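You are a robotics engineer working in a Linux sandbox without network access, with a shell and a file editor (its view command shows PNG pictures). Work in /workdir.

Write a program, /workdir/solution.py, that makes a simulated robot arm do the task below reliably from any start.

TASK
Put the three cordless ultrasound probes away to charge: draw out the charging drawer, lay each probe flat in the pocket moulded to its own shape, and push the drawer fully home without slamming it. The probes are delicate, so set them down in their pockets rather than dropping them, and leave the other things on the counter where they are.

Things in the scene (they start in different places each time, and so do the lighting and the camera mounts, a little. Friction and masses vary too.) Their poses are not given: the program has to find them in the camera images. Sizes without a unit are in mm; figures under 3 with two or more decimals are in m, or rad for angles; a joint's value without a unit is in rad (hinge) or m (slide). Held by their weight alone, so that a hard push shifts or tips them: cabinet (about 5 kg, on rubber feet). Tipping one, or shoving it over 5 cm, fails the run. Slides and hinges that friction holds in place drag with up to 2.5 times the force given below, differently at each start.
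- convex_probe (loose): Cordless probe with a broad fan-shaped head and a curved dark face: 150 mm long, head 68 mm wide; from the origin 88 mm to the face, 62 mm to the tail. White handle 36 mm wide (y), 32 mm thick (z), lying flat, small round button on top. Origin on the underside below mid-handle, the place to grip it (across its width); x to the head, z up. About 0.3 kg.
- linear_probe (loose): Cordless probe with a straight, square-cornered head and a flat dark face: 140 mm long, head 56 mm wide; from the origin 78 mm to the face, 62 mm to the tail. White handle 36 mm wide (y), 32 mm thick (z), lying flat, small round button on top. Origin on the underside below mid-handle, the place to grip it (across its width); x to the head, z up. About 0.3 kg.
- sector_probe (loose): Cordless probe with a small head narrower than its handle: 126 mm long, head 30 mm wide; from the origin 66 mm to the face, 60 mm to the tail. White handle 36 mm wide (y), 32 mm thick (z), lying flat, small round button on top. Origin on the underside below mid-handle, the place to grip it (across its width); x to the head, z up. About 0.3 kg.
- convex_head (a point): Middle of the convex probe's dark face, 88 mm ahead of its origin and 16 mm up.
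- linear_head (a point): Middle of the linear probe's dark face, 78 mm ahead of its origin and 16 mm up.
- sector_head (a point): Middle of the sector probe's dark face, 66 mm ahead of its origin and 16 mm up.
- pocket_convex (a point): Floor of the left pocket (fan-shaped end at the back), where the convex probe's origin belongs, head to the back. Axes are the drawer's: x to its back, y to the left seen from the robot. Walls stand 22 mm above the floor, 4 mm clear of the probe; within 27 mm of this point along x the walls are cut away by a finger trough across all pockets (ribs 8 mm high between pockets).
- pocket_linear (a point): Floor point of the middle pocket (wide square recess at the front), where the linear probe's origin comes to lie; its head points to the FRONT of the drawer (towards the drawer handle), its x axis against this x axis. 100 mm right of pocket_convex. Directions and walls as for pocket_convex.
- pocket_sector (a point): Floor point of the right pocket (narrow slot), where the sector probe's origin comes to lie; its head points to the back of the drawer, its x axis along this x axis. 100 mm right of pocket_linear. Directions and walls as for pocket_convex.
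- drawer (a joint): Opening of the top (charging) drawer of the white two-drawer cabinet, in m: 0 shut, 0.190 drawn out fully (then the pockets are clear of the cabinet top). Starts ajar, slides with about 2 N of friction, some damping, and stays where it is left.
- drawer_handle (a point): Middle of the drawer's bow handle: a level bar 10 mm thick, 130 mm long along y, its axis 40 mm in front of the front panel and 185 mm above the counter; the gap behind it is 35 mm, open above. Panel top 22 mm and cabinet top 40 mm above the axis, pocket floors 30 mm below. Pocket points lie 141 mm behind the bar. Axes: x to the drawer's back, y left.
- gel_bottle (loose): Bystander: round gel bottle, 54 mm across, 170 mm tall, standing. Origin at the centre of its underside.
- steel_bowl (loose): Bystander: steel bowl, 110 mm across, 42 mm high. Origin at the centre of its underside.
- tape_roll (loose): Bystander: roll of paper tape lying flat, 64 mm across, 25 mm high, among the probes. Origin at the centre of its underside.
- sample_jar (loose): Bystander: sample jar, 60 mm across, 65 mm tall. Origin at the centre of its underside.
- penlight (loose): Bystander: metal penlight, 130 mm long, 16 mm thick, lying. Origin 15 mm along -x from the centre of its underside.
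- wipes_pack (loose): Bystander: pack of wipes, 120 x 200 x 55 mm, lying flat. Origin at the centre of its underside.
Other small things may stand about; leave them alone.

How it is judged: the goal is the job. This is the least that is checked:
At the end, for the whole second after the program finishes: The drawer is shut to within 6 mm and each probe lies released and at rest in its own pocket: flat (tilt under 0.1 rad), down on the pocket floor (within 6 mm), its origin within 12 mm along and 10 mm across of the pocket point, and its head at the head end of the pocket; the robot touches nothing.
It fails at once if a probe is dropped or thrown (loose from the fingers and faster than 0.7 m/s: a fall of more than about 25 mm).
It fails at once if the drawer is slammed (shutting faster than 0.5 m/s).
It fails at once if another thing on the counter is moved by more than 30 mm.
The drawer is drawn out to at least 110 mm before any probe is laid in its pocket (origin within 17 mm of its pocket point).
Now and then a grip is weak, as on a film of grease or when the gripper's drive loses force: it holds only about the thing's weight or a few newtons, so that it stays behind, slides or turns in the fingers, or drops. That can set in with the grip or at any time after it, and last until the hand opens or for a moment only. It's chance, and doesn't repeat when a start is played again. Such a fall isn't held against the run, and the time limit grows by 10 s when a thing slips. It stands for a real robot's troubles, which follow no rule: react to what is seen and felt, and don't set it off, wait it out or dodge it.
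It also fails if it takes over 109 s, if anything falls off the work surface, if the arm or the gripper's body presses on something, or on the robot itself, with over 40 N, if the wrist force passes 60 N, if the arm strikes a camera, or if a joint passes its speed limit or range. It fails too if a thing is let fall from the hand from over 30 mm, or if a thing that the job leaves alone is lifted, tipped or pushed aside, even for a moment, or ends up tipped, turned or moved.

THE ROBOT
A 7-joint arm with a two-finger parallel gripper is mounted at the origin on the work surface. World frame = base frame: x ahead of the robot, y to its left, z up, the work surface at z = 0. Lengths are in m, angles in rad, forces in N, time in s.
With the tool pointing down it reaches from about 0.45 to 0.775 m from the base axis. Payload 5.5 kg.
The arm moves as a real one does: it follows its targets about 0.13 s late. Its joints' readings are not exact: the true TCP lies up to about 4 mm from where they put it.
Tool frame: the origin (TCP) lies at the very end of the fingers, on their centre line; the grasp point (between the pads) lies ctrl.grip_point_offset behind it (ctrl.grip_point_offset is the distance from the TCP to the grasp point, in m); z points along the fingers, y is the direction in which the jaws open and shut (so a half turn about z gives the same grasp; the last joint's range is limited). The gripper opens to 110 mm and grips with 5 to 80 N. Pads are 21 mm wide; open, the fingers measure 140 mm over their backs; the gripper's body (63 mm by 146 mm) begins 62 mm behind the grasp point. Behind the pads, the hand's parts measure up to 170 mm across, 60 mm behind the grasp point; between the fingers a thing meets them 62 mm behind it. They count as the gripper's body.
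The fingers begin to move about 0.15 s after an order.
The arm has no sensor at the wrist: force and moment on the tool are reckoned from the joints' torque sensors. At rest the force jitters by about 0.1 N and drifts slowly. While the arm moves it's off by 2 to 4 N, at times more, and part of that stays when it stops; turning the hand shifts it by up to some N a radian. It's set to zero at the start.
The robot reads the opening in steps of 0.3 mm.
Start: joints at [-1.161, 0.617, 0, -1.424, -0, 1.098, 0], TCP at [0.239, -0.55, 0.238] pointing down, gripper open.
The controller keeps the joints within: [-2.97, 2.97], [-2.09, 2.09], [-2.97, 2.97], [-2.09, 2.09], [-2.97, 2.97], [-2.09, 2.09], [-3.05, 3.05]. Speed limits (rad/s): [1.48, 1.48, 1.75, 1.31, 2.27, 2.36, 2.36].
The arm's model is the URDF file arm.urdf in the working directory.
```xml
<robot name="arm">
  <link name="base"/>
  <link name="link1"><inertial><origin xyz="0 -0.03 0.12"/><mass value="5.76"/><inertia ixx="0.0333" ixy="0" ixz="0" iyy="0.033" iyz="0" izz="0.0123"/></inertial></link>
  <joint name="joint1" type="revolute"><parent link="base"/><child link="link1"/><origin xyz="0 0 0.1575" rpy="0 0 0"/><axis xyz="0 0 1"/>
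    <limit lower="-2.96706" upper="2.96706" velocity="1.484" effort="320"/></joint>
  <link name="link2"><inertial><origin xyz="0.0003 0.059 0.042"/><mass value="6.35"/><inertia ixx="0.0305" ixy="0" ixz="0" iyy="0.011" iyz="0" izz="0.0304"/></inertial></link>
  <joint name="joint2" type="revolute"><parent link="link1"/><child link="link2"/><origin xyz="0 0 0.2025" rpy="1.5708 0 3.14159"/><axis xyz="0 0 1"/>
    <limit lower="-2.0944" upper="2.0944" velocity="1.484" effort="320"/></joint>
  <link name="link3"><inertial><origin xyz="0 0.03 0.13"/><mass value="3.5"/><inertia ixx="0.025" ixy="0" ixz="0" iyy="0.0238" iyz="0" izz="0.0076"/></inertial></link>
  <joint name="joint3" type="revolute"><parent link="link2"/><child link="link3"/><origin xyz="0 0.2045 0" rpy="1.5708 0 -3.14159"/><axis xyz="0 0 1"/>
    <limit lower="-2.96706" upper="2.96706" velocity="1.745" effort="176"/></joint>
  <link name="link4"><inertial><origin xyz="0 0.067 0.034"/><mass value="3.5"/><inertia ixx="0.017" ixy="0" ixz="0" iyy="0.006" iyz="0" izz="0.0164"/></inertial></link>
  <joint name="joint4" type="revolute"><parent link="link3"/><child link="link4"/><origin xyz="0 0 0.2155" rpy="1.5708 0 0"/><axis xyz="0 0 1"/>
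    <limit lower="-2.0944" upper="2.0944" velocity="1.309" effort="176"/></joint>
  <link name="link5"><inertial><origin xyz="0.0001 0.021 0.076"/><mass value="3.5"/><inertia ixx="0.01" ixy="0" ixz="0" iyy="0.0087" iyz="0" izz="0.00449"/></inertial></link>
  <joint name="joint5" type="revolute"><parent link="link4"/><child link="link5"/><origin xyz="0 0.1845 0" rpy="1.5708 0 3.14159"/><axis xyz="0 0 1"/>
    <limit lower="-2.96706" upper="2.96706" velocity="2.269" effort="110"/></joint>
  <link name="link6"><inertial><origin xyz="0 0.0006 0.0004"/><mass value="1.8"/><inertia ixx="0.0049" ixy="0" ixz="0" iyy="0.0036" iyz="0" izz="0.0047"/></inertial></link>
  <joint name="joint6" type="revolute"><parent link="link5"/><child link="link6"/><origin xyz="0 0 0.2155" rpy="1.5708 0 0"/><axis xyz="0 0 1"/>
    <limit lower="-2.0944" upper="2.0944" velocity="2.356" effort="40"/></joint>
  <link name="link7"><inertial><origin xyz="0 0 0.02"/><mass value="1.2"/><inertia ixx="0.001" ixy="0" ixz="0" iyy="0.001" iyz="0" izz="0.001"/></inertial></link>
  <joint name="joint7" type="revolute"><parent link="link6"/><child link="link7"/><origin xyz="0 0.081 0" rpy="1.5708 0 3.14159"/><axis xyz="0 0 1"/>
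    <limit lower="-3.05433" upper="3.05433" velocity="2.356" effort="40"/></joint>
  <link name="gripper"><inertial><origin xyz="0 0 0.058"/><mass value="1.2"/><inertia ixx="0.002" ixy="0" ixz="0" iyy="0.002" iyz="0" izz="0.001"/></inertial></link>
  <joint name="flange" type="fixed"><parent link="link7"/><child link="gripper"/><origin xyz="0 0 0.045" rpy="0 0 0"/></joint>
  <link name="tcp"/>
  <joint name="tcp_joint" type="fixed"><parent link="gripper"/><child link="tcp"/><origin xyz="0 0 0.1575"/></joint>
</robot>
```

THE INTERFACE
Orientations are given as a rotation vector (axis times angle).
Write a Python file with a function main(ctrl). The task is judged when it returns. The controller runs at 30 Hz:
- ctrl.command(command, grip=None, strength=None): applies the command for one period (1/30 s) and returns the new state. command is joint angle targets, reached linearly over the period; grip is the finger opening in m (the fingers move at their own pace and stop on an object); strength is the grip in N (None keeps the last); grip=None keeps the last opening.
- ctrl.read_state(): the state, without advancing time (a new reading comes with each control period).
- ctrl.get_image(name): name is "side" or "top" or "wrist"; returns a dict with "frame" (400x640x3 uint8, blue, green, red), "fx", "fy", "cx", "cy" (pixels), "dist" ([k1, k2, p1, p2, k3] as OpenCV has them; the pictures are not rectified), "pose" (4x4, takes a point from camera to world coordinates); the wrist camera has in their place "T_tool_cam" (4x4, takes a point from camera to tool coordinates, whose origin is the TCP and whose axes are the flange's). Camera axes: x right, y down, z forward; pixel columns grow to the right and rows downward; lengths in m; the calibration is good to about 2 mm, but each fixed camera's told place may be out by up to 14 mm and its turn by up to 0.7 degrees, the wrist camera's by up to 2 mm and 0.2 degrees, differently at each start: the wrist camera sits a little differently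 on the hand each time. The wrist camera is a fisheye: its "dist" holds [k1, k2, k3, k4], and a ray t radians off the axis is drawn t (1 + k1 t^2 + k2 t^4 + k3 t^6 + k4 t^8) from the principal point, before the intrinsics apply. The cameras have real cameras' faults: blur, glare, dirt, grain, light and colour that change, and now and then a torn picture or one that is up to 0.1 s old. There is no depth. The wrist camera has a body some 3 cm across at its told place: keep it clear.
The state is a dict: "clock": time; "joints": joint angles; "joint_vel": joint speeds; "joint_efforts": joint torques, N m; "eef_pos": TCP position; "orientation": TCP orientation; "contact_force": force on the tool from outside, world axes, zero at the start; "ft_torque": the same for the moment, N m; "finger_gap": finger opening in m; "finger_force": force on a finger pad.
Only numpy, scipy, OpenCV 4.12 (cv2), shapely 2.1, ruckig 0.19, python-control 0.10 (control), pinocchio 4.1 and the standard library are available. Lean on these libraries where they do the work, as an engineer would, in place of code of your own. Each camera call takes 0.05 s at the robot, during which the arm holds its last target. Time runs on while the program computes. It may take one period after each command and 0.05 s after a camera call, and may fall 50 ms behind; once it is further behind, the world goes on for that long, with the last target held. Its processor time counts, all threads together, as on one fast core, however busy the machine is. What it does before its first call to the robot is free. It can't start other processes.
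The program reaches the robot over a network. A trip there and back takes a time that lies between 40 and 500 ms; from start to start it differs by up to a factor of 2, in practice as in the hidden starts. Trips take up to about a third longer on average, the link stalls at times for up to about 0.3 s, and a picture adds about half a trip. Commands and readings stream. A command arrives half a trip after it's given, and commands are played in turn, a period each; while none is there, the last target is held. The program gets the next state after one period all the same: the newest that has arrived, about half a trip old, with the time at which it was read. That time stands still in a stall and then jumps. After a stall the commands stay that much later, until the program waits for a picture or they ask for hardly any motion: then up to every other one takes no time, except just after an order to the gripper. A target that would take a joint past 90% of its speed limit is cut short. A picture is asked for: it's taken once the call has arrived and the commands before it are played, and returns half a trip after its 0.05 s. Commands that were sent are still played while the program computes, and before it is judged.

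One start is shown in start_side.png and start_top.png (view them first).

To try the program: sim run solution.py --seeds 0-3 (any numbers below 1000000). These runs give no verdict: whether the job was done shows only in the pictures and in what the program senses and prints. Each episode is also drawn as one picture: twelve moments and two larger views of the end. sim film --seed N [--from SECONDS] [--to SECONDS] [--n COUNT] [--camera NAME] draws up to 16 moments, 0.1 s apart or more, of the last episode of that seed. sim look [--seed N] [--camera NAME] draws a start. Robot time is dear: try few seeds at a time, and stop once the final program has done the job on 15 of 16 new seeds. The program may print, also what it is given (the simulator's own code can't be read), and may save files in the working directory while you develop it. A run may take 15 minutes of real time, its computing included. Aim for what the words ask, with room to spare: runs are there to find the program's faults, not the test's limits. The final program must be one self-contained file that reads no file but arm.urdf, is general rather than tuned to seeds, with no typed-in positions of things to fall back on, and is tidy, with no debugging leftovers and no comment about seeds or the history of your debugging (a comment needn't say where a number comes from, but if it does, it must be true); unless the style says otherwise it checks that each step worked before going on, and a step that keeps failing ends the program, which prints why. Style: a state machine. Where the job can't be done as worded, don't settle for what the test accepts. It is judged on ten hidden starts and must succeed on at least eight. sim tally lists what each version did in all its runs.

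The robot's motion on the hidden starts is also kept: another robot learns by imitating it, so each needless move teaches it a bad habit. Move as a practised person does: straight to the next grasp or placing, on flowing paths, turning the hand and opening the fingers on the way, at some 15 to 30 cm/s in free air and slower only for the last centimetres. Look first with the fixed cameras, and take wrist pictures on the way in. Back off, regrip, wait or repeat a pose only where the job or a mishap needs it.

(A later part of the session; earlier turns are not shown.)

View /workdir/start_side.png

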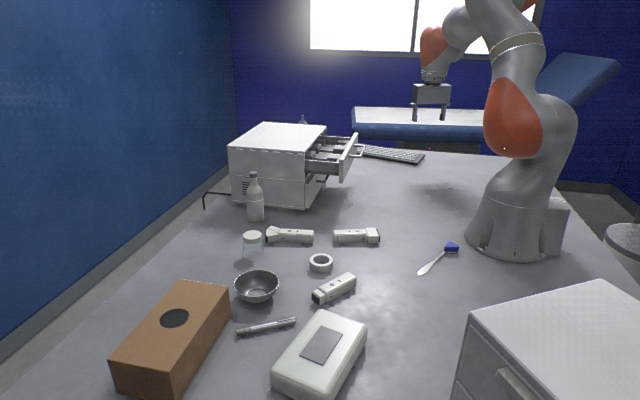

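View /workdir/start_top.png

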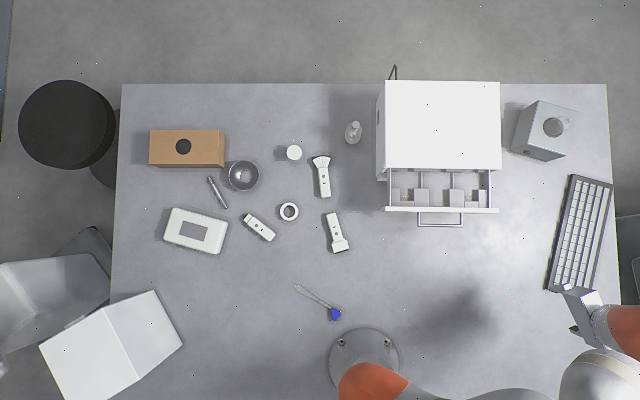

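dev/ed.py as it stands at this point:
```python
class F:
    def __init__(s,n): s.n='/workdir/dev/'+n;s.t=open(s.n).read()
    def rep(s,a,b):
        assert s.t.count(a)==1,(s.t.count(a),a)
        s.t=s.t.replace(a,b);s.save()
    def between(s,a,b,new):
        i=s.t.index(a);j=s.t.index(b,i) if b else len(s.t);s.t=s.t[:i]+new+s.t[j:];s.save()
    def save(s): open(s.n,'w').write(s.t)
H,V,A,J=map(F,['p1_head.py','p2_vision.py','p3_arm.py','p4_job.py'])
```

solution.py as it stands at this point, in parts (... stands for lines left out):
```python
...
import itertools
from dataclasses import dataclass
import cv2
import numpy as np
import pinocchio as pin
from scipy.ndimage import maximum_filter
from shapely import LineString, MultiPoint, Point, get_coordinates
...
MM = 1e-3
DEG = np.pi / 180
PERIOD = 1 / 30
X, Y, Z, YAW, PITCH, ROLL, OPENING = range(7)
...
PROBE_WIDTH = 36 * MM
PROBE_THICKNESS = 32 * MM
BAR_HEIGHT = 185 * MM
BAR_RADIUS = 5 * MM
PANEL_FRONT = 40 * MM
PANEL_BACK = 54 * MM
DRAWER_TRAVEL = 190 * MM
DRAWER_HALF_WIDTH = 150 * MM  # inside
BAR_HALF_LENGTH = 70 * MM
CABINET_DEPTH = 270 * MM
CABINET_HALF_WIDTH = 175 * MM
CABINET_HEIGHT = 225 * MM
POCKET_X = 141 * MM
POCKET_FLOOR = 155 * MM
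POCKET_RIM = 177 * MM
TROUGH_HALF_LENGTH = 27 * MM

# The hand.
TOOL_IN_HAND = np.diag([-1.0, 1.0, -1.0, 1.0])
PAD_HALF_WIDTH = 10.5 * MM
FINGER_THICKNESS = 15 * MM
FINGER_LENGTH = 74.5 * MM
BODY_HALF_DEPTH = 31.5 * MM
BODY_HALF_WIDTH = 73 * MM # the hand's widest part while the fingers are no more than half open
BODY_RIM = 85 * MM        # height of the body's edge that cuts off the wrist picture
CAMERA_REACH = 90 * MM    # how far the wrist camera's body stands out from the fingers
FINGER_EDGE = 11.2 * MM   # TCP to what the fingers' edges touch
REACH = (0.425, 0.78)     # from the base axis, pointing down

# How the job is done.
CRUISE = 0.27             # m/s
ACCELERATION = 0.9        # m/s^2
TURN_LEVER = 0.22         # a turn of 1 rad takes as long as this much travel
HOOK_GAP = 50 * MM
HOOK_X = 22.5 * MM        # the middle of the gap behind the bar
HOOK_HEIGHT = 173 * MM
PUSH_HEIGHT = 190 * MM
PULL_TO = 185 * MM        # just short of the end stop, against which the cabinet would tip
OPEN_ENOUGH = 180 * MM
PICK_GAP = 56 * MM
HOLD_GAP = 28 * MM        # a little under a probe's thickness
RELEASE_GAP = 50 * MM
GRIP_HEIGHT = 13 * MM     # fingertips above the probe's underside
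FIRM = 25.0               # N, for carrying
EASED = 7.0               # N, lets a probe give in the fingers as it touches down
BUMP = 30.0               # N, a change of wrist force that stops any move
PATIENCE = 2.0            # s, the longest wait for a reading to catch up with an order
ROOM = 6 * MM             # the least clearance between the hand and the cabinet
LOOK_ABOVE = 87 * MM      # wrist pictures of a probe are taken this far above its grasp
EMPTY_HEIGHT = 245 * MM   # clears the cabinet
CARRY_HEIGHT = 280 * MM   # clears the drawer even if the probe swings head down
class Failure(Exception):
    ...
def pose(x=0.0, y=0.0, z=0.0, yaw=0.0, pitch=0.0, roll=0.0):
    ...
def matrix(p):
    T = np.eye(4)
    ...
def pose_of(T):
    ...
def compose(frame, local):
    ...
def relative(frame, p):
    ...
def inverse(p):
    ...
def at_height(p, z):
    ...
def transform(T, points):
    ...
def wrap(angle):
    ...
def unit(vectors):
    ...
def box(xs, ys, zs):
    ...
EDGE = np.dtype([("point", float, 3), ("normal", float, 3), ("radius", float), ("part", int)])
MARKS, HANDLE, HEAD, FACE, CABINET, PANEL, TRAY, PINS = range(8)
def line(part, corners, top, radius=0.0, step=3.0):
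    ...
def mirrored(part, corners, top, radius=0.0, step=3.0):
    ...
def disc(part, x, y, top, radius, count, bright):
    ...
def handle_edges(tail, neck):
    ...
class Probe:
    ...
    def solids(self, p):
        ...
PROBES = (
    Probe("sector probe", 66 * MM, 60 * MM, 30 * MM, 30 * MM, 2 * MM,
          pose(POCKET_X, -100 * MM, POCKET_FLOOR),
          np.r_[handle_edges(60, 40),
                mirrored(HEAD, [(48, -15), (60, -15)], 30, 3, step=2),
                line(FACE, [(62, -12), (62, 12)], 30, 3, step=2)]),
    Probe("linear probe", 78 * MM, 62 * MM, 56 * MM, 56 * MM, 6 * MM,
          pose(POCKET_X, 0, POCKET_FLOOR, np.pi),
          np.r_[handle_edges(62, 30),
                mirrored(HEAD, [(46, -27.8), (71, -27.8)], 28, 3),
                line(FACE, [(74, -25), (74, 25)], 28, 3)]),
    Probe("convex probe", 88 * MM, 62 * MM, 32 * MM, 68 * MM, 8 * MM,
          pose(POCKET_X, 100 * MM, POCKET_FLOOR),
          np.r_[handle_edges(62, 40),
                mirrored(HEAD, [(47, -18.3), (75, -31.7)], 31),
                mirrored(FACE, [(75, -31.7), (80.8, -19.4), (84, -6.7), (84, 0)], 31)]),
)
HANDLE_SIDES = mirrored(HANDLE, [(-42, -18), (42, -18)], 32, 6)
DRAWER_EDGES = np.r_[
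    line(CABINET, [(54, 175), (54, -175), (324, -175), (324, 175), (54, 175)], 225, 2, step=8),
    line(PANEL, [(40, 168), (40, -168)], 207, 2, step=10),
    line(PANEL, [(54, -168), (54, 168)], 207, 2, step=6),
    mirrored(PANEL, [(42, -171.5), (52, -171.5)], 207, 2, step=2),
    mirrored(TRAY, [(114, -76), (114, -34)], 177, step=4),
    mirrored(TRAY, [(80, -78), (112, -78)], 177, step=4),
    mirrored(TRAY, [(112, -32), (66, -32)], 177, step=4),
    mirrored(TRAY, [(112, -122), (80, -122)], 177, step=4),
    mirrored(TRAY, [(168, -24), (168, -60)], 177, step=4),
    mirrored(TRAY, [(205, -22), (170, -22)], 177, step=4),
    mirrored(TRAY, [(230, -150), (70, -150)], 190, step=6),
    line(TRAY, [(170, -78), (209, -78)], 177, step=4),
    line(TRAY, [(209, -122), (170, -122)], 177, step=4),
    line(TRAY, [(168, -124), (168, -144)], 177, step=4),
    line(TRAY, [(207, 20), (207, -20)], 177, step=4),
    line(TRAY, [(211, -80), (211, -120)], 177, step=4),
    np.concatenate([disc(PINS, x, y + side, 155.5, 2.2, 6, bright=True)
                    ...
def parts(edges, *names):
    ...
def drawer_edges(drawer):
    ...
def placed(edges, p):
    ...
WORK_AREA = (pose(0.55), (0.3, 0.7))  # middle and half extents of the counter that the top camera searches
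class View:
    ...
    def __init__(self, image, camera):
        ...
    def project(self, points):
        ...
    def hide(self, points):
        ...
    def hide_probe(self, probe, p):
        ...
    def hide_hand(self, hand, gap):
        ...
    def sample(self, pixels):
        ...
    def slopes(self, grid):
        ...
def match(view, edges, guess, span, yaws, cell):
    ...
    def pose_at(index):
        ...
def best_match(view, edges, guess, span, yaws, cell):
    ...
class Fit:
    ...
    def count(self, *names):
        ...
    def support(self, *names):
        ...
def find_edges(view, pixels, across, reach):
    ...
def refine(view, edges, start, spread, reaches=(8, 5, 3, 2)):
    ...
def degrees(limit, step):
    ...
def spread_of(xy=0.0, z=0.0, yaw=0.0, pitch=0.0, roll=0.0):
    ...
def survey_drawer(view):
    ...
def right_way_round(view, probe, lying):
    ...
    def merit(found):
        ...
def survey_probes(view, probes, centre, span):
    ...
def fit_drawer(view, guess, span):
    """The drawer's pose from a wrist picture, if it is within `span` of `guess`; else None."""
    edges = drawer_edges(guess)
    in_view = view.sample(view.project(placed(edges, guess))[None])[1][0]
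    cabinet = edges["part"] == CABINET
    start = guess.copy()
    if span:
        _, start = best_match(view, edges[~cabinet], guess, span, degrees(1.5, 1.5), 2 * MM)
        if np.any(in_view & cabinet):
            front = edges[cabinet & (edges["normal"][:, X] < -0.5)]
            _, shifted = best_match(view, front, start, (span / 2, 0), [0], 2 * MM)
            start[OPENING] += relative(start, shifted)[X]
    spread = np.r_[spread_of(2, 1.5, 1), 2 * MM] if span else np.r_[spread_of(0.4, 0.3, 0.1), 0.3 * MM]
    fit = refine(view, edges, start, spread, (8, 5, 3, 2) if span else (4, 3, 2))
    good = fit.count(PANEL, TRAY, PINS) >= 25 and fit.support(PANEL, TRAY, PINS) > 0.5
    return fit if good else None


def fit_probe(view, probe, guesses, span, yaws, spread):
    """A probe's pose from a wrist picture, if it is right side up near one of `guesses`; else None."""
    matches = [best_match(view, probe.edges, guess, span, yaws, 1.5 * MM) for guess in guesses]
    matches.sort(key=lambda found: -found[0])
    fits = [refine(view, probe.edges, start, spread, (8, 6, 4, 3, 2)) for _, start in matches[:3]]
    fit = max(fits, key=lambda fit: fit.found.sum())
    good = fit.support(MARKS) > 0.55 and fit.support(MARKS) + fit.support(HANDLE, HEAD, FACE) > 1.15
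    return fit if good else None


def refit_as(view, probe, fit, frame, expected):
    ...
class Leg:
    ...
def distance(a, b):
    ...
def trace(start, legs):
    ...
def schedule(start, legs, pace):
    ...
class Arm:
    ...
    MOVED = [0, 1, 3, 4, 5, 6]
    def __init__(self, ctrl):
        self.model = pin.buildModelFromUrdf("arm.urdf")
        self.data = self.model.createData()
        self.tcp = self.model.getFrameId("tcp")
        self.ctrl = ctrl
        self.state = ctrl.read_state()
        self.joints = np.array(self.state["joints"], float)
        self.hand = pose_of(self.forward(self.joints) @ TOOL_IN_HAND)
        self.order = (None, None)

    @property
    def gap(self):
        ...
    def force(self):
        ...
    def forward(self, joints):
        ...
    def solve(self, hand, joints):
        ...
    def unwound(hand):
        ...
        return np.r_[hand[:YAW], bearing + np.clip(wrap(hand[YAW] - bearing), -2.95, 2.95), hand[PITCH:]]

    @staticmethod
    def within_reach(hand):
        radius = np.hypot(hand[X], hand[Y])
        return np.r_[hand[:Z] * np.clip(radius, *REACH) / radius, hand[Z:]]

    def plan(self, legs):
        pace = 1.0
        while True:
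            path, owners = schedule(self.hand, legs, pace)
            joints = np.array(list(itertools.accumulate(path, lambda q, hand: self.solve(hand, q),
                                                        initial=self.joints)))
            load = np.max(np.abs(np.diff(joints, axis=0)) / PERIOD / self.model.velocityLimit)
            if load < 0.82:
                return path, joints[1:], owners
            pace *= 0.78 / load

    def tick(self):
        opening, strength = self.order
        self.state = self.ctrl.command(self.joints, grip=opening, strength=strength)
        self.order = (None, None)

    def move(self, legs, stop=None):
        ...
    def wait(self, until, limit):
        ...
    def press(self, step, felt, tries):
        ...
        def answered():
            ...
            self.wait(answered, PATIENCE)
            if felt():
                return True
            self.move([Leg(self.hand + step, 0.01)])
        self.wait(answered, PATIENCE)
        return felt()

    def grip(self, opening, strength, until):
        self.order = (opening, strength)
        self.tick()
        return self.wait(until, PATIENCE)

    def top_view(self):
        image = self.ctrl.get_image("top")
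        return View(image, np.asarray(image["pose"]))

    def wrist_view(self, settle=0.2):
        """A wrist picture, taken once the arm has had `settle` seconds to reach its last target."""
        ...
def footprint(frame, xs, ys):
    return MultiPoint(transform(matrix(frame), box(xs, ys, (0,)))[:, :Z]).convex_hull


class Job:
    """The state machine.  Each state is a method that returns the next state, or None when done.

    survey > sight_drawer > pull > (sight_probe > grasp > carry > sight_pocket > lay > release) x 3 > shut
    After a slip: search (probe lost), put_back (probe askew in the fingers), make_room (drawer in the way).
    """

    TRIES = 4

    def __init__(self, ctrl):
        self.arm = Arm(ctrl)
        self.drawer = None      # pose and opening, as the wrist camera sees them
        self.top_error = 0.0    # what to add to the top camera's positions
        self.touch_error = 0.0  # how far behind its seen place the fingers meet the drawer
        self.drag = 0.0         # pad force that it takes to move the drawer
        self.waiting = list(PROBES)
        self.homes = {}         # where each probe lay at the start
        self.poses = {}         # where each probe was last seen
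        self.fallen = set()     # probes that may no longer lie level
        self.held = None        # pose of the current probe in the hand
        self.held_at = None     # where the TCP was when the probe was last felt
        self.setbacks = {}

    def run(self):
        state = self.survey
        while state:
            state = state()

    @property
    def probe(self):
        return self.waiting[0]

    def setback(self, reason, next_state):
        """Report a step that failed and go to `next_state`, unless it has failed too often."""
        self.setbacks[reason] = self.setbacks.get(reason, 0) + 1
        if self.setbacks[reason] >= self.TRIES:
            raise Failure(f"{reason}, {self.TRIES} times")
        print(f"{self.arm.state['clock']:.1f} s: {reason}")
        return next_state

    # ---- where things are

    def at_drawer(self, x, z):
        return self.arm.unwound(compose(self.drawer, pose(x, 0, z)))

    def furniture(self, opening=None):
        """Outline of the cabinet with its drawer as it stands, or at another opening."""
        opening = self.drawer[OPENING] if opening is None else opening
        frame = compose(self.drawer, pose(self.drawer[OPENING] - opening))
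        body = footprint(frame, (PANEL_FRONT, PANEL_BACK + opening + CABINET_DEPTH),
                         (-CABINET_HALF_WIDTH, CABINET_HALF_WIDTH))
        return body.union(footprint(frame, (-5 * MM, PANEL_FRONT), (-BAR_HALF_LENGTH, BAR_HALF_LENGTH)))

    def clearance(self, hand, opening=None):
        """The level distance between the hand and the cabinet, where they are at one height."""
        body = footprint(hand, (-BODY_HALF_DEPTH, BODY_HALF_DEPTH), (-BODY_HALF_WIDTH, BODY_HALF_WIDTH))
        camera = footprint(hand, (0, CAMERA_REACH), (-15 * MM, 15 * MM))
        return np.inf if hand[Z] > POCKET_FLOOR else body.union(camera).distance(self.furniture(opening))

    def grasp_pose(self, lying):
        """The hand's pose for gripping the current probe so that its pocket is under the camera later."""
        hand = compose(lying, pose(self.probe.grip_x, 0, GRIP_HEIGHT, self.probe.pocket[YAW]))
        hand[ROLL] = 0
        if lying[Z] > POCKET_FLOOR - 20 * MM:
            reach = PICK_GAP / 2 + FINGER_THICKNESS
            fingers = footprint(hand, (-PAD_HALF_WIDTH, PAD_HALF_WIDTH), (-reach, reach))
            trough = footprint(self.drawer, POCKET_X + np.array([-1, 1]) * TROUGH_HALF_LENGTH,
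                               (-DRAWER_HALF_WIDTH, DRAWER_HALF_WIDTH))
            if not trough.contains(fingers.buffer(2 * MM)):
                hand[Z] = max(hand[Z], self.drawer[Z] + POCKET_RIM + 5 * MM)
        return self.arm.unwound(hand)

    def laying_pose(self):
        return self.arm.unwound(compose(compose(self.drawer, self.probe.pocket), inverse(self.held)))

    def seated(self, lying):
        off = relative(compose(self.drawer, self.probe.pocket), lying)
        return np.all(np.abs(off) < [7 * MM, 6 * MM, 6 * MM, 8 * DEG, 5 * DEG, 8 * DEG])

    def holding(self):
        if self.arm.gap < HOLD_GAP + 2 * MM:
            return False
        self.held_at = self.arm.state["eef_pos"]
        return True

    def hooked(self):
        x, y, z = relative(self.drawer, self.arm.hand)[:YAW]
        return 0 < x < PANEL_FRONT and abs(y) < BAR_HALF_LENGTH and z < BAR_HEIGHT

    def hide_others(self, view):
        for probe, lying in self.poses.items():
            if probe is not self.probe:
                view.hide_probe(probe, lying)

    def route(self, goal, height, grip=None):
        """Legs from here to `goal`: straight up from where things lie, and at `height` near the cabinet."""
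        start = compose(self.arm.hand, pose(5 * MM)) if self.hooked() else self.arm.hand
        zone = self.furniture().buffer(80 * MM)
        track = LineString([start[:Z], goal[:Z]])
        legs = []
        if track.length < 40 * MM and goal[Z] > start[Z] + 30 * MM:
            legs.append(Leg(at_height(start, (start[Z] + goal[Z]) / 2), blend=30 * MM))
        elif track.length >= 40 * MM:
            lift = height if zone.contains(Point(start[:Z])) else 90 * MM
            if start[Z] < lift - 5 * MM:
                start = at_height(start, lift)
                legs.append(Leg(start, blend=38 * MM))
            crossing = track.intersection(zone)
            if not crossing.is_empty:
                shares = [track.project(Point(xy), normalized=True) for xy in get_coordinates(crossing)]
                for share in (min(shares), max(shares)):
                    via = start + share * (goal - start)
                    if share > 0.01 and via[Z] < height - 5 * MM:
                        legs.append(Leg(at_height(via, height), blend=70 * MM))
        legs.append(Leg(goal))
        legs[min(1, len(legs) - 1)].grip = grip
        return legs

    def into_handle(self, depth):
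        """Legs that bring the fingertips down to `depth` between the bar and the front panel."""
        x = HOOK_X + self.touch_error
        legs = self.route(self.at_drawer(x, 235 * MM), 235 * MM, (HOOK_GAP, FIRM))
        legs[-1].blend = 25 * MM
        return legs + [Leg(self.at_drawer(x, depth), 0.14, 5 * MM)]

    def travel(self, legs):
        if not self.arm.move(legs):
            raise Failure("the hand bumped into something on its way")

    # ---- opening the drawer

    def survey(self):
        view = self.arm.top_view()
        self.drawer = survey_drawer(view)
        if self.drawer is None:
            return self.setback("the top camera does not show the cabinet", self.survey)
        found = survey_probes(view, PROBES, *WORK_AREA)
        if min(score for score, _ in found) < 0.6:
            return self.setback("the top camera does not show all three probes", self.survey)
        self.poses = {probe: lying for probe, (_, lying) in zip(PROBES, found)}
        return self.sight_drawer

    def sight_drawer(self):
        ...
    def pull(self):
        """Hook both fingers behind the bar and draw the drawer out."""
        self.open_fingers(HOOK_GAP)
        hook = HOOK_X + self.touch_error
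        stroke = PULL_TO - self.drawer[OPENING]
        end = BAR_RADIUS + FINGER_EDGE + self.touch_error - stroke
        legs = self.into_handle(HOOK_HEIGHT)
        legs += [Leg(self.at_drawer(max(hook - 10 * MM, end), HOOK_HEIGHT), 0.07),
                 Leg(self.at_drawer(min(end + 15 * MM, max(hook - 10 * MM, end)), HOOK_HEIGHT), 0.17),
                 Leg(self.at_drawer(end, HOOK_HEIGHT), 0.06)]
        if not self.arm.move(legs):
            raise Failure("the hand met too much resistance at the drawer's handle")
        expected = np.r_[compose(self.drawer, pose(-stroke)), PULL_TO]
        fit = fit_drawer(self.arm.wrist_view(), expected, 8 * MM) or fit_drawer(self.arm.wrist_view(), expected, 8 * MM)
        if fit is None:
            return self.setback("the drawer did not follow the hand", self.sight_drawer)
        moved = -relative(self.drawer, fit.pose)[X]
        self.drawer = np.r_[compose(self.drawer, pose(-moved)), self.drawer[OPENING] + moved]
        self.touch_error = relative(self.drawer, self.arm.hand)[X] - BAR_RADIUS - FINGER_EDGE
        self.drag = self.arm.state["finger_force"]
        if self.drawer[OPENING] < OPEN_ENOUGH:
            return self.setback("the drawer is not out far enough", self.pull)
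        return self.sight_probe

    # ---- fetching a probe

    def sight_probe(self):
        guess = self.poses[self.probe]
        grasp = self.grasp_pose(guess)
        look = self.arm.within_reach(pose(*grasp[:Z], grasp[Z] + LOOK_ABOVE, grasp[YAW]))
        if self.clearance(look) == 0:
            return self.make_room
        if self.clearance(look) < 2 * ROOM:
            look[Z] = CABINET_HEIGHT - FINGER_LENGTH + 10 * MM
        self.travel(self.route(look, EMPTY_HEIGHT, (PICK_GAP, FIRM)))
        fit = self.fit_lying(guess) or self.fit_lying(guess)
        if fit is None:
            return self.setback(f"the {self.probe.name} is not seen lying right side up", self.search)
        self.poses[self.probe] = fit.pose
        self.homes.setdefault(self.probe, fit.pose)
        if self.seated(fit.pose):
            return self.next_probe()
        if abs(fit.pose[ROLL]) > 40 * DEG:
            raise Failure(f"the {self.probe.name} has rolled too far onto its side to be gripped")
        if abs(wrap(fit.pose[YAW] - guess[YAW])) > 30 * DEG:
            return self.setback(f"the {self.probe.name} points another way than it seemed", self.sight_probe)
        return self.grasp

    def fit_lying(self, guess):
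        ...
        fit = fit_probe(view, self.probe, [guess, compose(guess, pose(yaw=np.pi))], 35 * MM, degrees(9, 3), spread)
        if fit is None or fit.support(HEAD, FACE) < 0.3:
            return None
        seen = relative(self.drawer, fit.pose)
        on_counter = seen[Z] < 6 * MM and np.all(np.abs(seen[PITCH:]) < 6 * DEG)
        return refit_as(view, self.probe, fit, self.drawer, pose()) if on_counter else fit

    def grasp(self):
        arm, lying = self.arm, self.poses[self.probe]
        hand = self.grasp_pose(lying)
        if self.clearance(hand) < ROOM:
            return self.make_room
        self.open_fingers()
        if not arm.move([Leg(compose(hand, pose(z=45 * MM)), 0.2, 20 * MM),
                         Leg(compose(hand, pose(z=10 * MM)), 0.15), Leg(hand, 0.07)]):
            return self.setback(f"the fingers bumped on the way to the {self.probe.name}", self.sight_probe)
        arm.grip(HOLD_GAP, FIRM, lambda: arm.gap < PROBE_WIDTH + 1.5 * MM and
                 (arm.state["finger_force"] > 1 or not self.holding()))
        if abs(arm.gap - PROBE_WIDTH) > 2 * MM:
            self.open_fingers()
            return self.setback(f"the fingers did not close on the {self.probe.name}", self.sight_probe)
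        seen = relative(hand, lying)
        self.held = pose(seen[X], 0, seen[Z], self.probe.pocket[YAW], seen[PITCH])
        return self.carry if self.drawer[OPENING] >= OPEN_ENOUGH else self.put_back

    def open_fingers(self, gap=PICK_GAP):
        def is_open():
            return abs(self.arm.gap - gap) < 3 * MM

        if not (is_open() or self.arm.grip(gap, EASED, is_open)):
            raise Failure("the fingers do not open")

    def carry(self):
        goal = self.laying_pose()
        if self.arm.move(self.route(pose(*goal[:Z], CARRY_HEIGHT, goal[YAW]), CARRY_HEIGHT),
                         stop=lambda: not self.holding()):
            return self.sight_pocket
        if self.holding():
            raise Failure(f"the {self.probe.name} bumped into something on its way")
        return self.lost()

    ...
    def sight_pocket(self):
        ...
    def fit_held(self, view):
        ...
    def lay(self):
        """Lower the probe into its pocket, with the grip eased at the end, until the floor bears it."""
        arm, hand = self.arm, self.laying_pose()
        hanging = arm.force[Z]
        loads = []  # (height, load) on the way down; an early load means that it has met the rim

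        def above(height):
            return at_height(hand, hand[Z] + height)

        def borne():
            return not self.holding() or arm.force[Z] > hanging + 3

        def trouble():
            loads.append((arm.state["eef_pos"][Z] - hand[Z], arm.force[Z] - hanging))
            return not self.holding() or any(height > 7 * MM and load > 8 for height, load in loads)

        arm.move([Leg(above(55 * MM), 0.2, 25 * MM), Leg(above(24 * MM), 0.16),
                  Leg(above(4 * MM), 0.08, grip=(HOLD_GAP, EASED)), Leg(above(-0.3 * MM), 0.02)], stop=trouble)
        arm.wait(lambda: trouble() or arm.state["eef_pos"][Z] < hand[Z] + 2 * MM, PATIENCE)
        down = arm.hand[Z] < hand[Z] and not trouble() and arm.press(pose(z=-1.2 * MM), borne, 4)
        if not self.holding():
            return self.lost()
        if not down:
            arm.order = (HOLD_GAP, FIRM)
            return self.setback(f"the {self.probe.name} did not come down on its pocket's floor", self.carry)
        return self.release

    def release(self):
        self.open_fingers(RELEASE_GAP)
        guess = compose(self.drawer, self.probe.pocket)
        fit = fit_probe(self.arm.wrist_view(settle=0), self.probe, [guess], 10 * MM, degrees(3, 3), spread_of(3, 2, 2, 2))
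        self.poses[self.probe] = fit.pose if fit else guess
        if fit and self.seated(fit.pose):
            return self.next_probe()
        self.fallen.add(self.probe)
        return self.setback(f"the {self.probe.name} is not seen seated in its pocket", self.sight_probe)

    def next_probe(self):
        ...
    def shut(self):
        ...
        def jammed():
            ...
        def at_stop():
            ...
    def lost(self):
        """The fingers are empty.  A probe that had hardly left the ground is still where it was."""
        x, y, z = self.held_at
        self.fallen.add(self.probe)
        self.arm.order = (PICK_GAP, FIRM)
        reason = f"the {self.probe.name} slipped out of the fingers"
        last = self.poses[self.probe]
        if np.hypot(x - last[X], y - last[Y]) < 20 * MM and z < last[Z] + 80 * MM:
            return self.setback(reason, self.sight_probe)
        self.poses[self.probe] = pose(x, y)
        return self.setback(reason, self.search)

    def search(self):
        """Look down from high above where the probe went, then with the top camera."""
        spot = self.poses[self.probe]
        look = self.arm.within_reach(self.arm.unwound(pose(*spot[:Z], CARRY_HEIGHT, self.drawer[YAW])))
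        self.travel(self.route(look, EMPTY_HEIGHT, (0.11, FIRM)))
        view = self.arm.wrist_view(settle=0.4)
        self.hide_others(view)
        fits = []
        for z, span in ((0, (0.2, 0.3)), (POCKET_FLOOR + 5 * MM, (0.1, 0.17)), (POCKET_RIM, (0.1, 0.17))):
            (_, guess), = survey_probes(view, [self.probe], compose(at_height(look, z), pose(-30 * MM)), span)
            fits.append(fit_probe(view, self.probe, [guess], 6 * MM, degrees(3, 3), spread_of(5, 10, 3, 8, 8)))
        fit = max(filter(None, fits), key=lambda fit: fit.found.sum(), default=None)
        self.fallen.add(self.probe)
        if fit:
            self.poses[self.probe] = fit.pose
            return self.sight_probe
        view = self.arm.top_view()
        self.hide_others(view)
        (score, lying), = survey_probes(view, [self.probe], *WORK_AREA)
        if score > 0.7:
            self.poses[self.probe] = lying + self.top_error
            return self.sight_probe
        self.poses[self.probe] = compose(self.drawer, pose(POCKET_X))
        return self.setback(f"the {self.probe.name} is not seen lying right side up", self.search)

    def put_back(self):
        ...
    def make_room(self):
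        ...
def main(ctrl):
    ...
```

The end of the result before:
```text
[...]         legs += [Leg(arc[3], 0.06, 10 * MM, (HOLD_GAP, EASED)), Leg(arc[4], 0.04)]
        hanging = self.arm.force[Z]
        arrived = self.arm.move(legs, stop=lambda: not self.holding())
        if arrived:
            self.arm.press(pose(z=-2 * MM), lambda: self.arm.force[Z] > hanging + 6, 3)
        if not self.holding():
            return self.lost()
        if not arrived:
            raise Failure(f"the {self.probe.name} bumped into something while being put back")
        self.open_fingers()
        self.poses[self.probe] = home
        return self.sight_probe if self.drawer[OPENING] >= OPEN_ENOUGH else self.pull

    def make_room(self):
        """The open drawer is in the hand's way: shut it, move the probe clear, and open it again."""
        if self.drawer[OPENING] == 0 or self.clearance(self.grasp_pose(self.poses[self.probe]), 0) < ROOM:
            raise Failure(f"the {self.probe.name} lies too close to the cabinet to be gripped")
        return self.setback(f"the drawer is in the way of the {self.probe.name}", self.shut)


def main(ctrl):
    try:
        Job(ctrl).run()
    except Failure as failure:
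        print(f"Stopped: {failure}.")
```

```bash
cd /workdir/dev; python3 - <<'E'
from ed import *
J.between("        hook = HOOK_X + self.touch_error\n        stroke","        if not self.arm.move(legs):\n            raise Failure(\"the hand met",'''        touch = BAR_RADIUS + FINGER_EDGE + self.touch_error
        stroke = max(PULL_TO - self.drawer[OPENING], 0)
        legs = self.into_handle(HOOK_HEIGHT)
        legs += [Leg(self.at_drawer(touch - share * stroke, HOOK_HEIGHT), speed)
                 for share, speed in ((0.03, 0.07), (0.87, 0.17), (1, 0.06))]
''')
J.rep('''        fit = fit_drawer(self.arm.wrist_view(), expected, 8 * MM) or fit_drawer(self.arm.wrist_view(), expected, 8 * MM)
''','''        fit = (fit_drawer(self.arm.wrist_view(), expected, 8 * MM)
               or fit_drawer(self.arm.wrist_view(), expected, 20 * MM))
''')
J.between("    def open_fingers","    def carry(","")
J.rep("    # ---- opening the drawer\n",'''    def open_fingers(self, gap=PICK_GAP):
        self.arm.order = (gap, EASED)
        if not self.arm.wait(lambda: abs(self.arm.gap - gap) < 3 * MM, PATIENCE):
            raise Failure("the fingers do not open")

    # ---- opening the drawer
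''')
J.rep('''        arm.grip(HOLD_GAP, FIRM, lambda: arm.gap < PROBE_WIDTH + 1.5 * MM and
                 (arm.state["finger_force"] > 1 or not self.holding()))
        if abs(arm.gap - PROBE_WIDTH) > 2 * MM:
''','''        arm.order = (HOLD_GAP, FIRM)
        arm.wait(lambda: not self.holding() or (arm.gap < PROBE_WIDTH + 1.5 * MM and arm.state["finger_force"] > 1),
                 PATIENCE)
        if abs(arm.gap - PROBE_WIDTH) > 2 * MM:
''')
A.between("    def grip(self","    def top_view","")
A.rep("        self.order = (None, None)\n\n    @property","        self.order = (None, None)  # finger opening and strength, to go out with the next command\n\n    @property")
A.rep("    def plan(self, legs):\n","    def plan(self, legs):\n        \"\"\"Poses, joint targets and leg numbers for each period, slowed if a joint would run too fast.\"\"\"\n")
J.rep('''        self.open_fingers(RELEASE_GAP)
        guess = compose(self.drawer, self.probe.pocket)
        fit = fit_probe(self.arm.wrist_view(settle=0), self.probe,''','''        """Let go, and see before leaving that the probe lies flat in its pocket."""
        self.open_fingers(RELEASE_GAP)
        guess = compose(self.drawer, self.probe.pocket)
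        view = self.arm.wrist_view(settle=0)
        fit = fit_probe(view, self.probe,''')
J.rep("    def survey(self):\n","    def survey(self):\n        \"\"\"Find the drawer and the probes roughly with the top camera.\"\"\"\n")
J.rep("    def sight_probe(self):\n","    def sight_probe(self):\n        \"\"\"Bring the hand over the probe, already turned and open, and fix its pose from there.\"\"\"\n")
J.rep("    def grasp(self):\n","    def grasp(self):\n        \"\"\"Come down on the handle and close; the finger gap tells whether it is held across its width.\"\"\"\n")
J.rep("    def carry(self):\n","    def carry(self):\n        \"\"\"Take the probe to above its pocket, stopping if it leaves the fingers.\"\"\"\n")
J.rep("    def holding(self):\n","    def holding(self):\n        \"\"\"Whether something keeps the fingers apart; if so, the place is noted.\"\"\"\n")
J.rep("(-5 * MM, PANEL_FRONT)","(-BAR_RADIUS, PANEL_FRONT)")
J.rep("        self.fallen.add(self.probe)\n        if fit:\n","        if fit:\n")
J.rep("        spot = self.poses[self.probe]\n","        self.fallen.add(self.probe)\n        spot = self.poses[self.probe]\n")
V.rep('''    """The drawer's pose from a wrist picture, if it is within `span` of `guess`; else None."""''','''    """Fit the drawer in a wrist picture, or None.  It is sought within `span` of `guess`; 0 only refines."""''')
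V.rep('''"""A probe's pose from a wrist picture, if it is right side up near one of `guesses`; else None."""''','''"""Fit a probe in a wrist picture, or None unless it lies right side up near one of `guesses`."""''')
H.rep("BODY_HALF_WIDTH = 73 * MM # the hand's widest part while the fingers are no more than half open","BODY_HALF_WIDTH = 73 * MM  # the hand's widest part with the fingers about half open")
import re
H.t=re.sub(r'(?m)^([A-Z_]+ = [^#\n]*?)\s+# ',lambda m:m[1].ljust(26)+'  # ',H.t);H.save()
E
cd ..; cat dev/p1_head.py dev/p2_vision.py dev/p3_arm.py dev/p4_job.py > solution.py; awk 'length>120' solution.py; python3 -m pyflakes solution.py 2>&1 | head; for n in $(grep -oE '^[A-Z_]+ =' solution.py | tr -d ' ='); do [ $(grep -cw $n solution.py) -lt 2 ] && echo unused $n; done; sed -n 1,85p solution.py; wc -l solution.py
sim run solution.py --seeds 1000-1007 | tee /tmp/f1.txt | grep -v printed
```

```text
"""Put three cordless ultrasound probes away in their charging drawer.

A state machine (class Job) drives the arm.  The top camera finds things roughly; a wrist
picture on the way in to each grasp or placing fixes them to about a millimetre.  In both,
edge models of the things are first matched coarsely and then fitted to the picture.

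A pose is [x, y, z, yaw, pitch, roll].  The hand's frame has its origin at the TCP, z up and
x towards the wrist camera.  The drawer's frame has its origin on the counter below the
middle of the handle and x to the back; a drawer pose has the opening as a seventh entry.
"""
import itertools
from dataclasses import dataclass

import cv2
import numpy as np
import pinocchio as pin
from scipy.ndimage import maximum_filter
from shapely import LineString, MultiPoint, Point, get_coordinates

cv2.setNumThreads(1)

MM = 1e-3
DEG = np.pi / 180
PERIOD = 1 / 30
X, Y, Z, YAW, PITCH, ROLL, OPENING = range(7)

# The things.
PROBE_WIDTH = 36 * MM
PROBE_THICKNESS = 32 * MM
BAR_HEIGHT = 185 * MM
BAR_RADIUS = 5 * MM
PANEL_FRONT = 40 * MM
PANEL_BACK = 54 * MM
DRAWER_TRAVEL = 190 * MM
DRAWER_HALF_WIDTH = 150 * MM  # inside
BAR_HALF_LENGTH = 70 * MM
CABINET_DEPTH = 270 * MM
CABINET_HALF_WIDTH = 175 * MM
CABINET_HEIGHT = 225 * MM
POCKET_X = 141 * MM
POCKET_FLOOR = 155 * MM
POCKET_RIM = 177 * MM
TROUGH_HALF_LENGTH = 27 * MM  # The hand.
TOOL_IN_HAND = np.diag([-1.0, 1.0, -1.0, 1.0])
PAD_HALF_WIDTH = 10.5 * MM
FINGER_THICKNESS = 15 * MM
FINGER_LENGTH = 74.5 * MM
BODY_HALF_DEPTH = 31.5 * MM
BODY_HALF_WIDTH = 73 * MM   # the hand's widest part with the fingers about half open
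BODY_RIM = 85 * MM          # height of the body's edge that cuts off the wrist picture
CAMERA_REACH = 90 * MM      # how far the wrist camera's body stands out from the fingers
FINGER_EDGE = 11.2 * MM     # TCP to what the fingers' edges touch
REACH = (0.425, 0.78)       # from the base axis, pointing down

# How the job is done.
CRUISE = 0.27               # m/s
ACCELERATION = 0.9          # m/s^2
TURN_LEVER = 0.22           # a turn of 1 rad takes as long as this much travel
HOOK_GAP = 50 * MM
HOOK_X = 22.5 * MM          # the middle of the gap behind the bar
HOOK_HEIGHT = 173 * MM
PUSH_HEIGHT = 190 * MM
PULL_TO = 185 * MM          # just short of the end stop, against which the cabinet would tip
OPEN_ENOUGH = 180 * MM
PICK_GAP = 56 * MM
HOLD_GAP = 28 * MM          # a little under a probe's thickness
RELEASE_GAP = 50 * MM
GRIP_HEIGHT = 13 * MM       # fingertips above the probe's underside
FIRM = 25.0                 # N, for carrying
EASED = 7.0                 # N, lets a probe give in the fingers as it touches down
BUMP = 30.0                 # N, a change of wrist force that stops any move
PATIENCE = 2.0              # s, the longest wait for a reading to catch up with an order
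ROOM = 6 * MM               # the least clearance between the hand and the cabinet
LOOK_ABOVE = 87 * MM        # wrist pictures of a probe are taken this far above its grasp
EMPTY_HEIGHT = 245 * MM     # clears the cabinet
CARRY_HEIGHT = 280 * MM     # clears the drawer even if the probe swings head down


class Failure(Exception):
    """The job cannot go on; the message says why."""


# ---------------------------------------------------------------------------- geometry

def pose(x=0.0, y=0.0, z=0.0, yaw=0.0, pitch=0.0, roll=0.0):
1153 solution.py
seed 1000: ran (42.91 s, 0.48 s of it while the program computed)
  peaks (forces smoothed over 0.04 s; joint_speed as a share of its limit): {'wrist_N': 17.88, 'joint_speed': 0.57}
    16.3 s: the sector probe is in its pocket
    26.4 s: the linear probe is in its pocket
    37.3 s: the convex probe is in its pocket
    41.4 s: the drawer is shut
seed 1001: ran (44.24 s, 0.49 s of it while the program computed)
  peaks (forces smoothed over 0.04 s; joint_speed as a share of its limit): {'wrist_N': 15.1, 'joint_speed': 0.51}
    15.1 s: the sector probe is in its pocket
    26.2 s: the linear probe is in its pocket
    31.3 s: the convex probe slipped out of the fingers
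    38.7 s: the convex probe is in its pocket
    42.8 s: the drawer is shut
seed 1002: ran (42.63 s, 0.53 s of it while the program computed)
  peaks (forces smoothed over 0.04 s; joint_speed as a share of its limit): {'wrist_N': 16.27, 'joint_speed': 0.47}
    15.1 s: the sector probe is in its pocket
    26.1 s: the linear probe is in its pocket
    34.9 s: the convex probe is in its pocket
    41.2 s: the drawer is shut
seed 1003: ran (41.79 s, 0.48 s of it while the program computed)
  peaks (forces smoothed over 0.04 s; joint_speed as a share of its limit): {'wrist_N': 15.51, 'joint_speed': 0.57}
    16.9 s: the sector probe is in its pocket
    26.8 s: the linear probe is in its pocket
    36.2 s: the convex probe is in its pocket
    40.2 s: the drawer is shut
seed 1004: ran (45.0 s, 0.56 s of it while the program computed)
  peaks (forces smoothed over 0.04 s; joint_speed as a share of its limit): {'wrist_N': 18.94, 'joint_speed': 0.58}
    16.3 s: the sector probe is in its pocket
    26.4 s: the linear probe is in its pocket
    37.2 s: the convex probe is in its pocket
    43.4 s: the drawer is shut
seed 1005: ran (45.59 s, 0.48 s of it while the program computed)
  peaks (forces smoothed over 0.04 s; joint_speed as a share of its limit): {'wrist_N': 16.21, 'joint_speed': 0.53}
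    15.9 s: the sector probe is in its pocket
    22.2 s: the linear probe slipped out of the fingers
    30.7 s: the linear probe is in its pocket
    39.8 s: the convex probe is in its pocket
    44.1 s: the drawer is shut
seed 1006: ran (43.66 s, 0.6 s of it while the program computed)
  peaks (forces smoothed over 0.04 s; joint_speed as a share of its limit): {'wrist_N': 15.22, 'joint_speed': 0.6}
    16.6 s: the sector probe is in its pocket
    26.3 s: the linear probe is in its pocket
    36.0 s: the convex probe is in its pocket
    42.2 s: the drawer is shut
seed 1007: ran (40.28 s, 0.5 s of it while the program computed)
  peaks (forces smoothed over 0.04 s; joint_speed as a share of its limit): {'wrist_N': 14.07, 'joint_speed': 0.53}
    15.3 s: the sector probe is in its pocket
    26.2 s: the linear probe is in its pocket
    34.9 s: the convex probe is in its pocket
    38.8 s: the drawer is shut
seed 1000 drawn, picture: /workdir/pics/film_82_1000.png
seed 1001 drawn, picture: /workdir/pics/film_82_1001.png
seed 1002 drawn, picture: /workdir/pics/film_82_1002.png
seed 1003 drawn, picture: /workdir/pics/film_82_1003.png
seed 1004 drawn, picture: /workdir/pics/film_82_1004.png
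seed 1005 drawn, picture: /workdir/pics/film_82_1005.png
seed 1006 drawn, picture: /workdir/pics/film_82_1006.png
seed 1007 drawn, picture: /workdir/pics/film_82_1007.png
8 run
```

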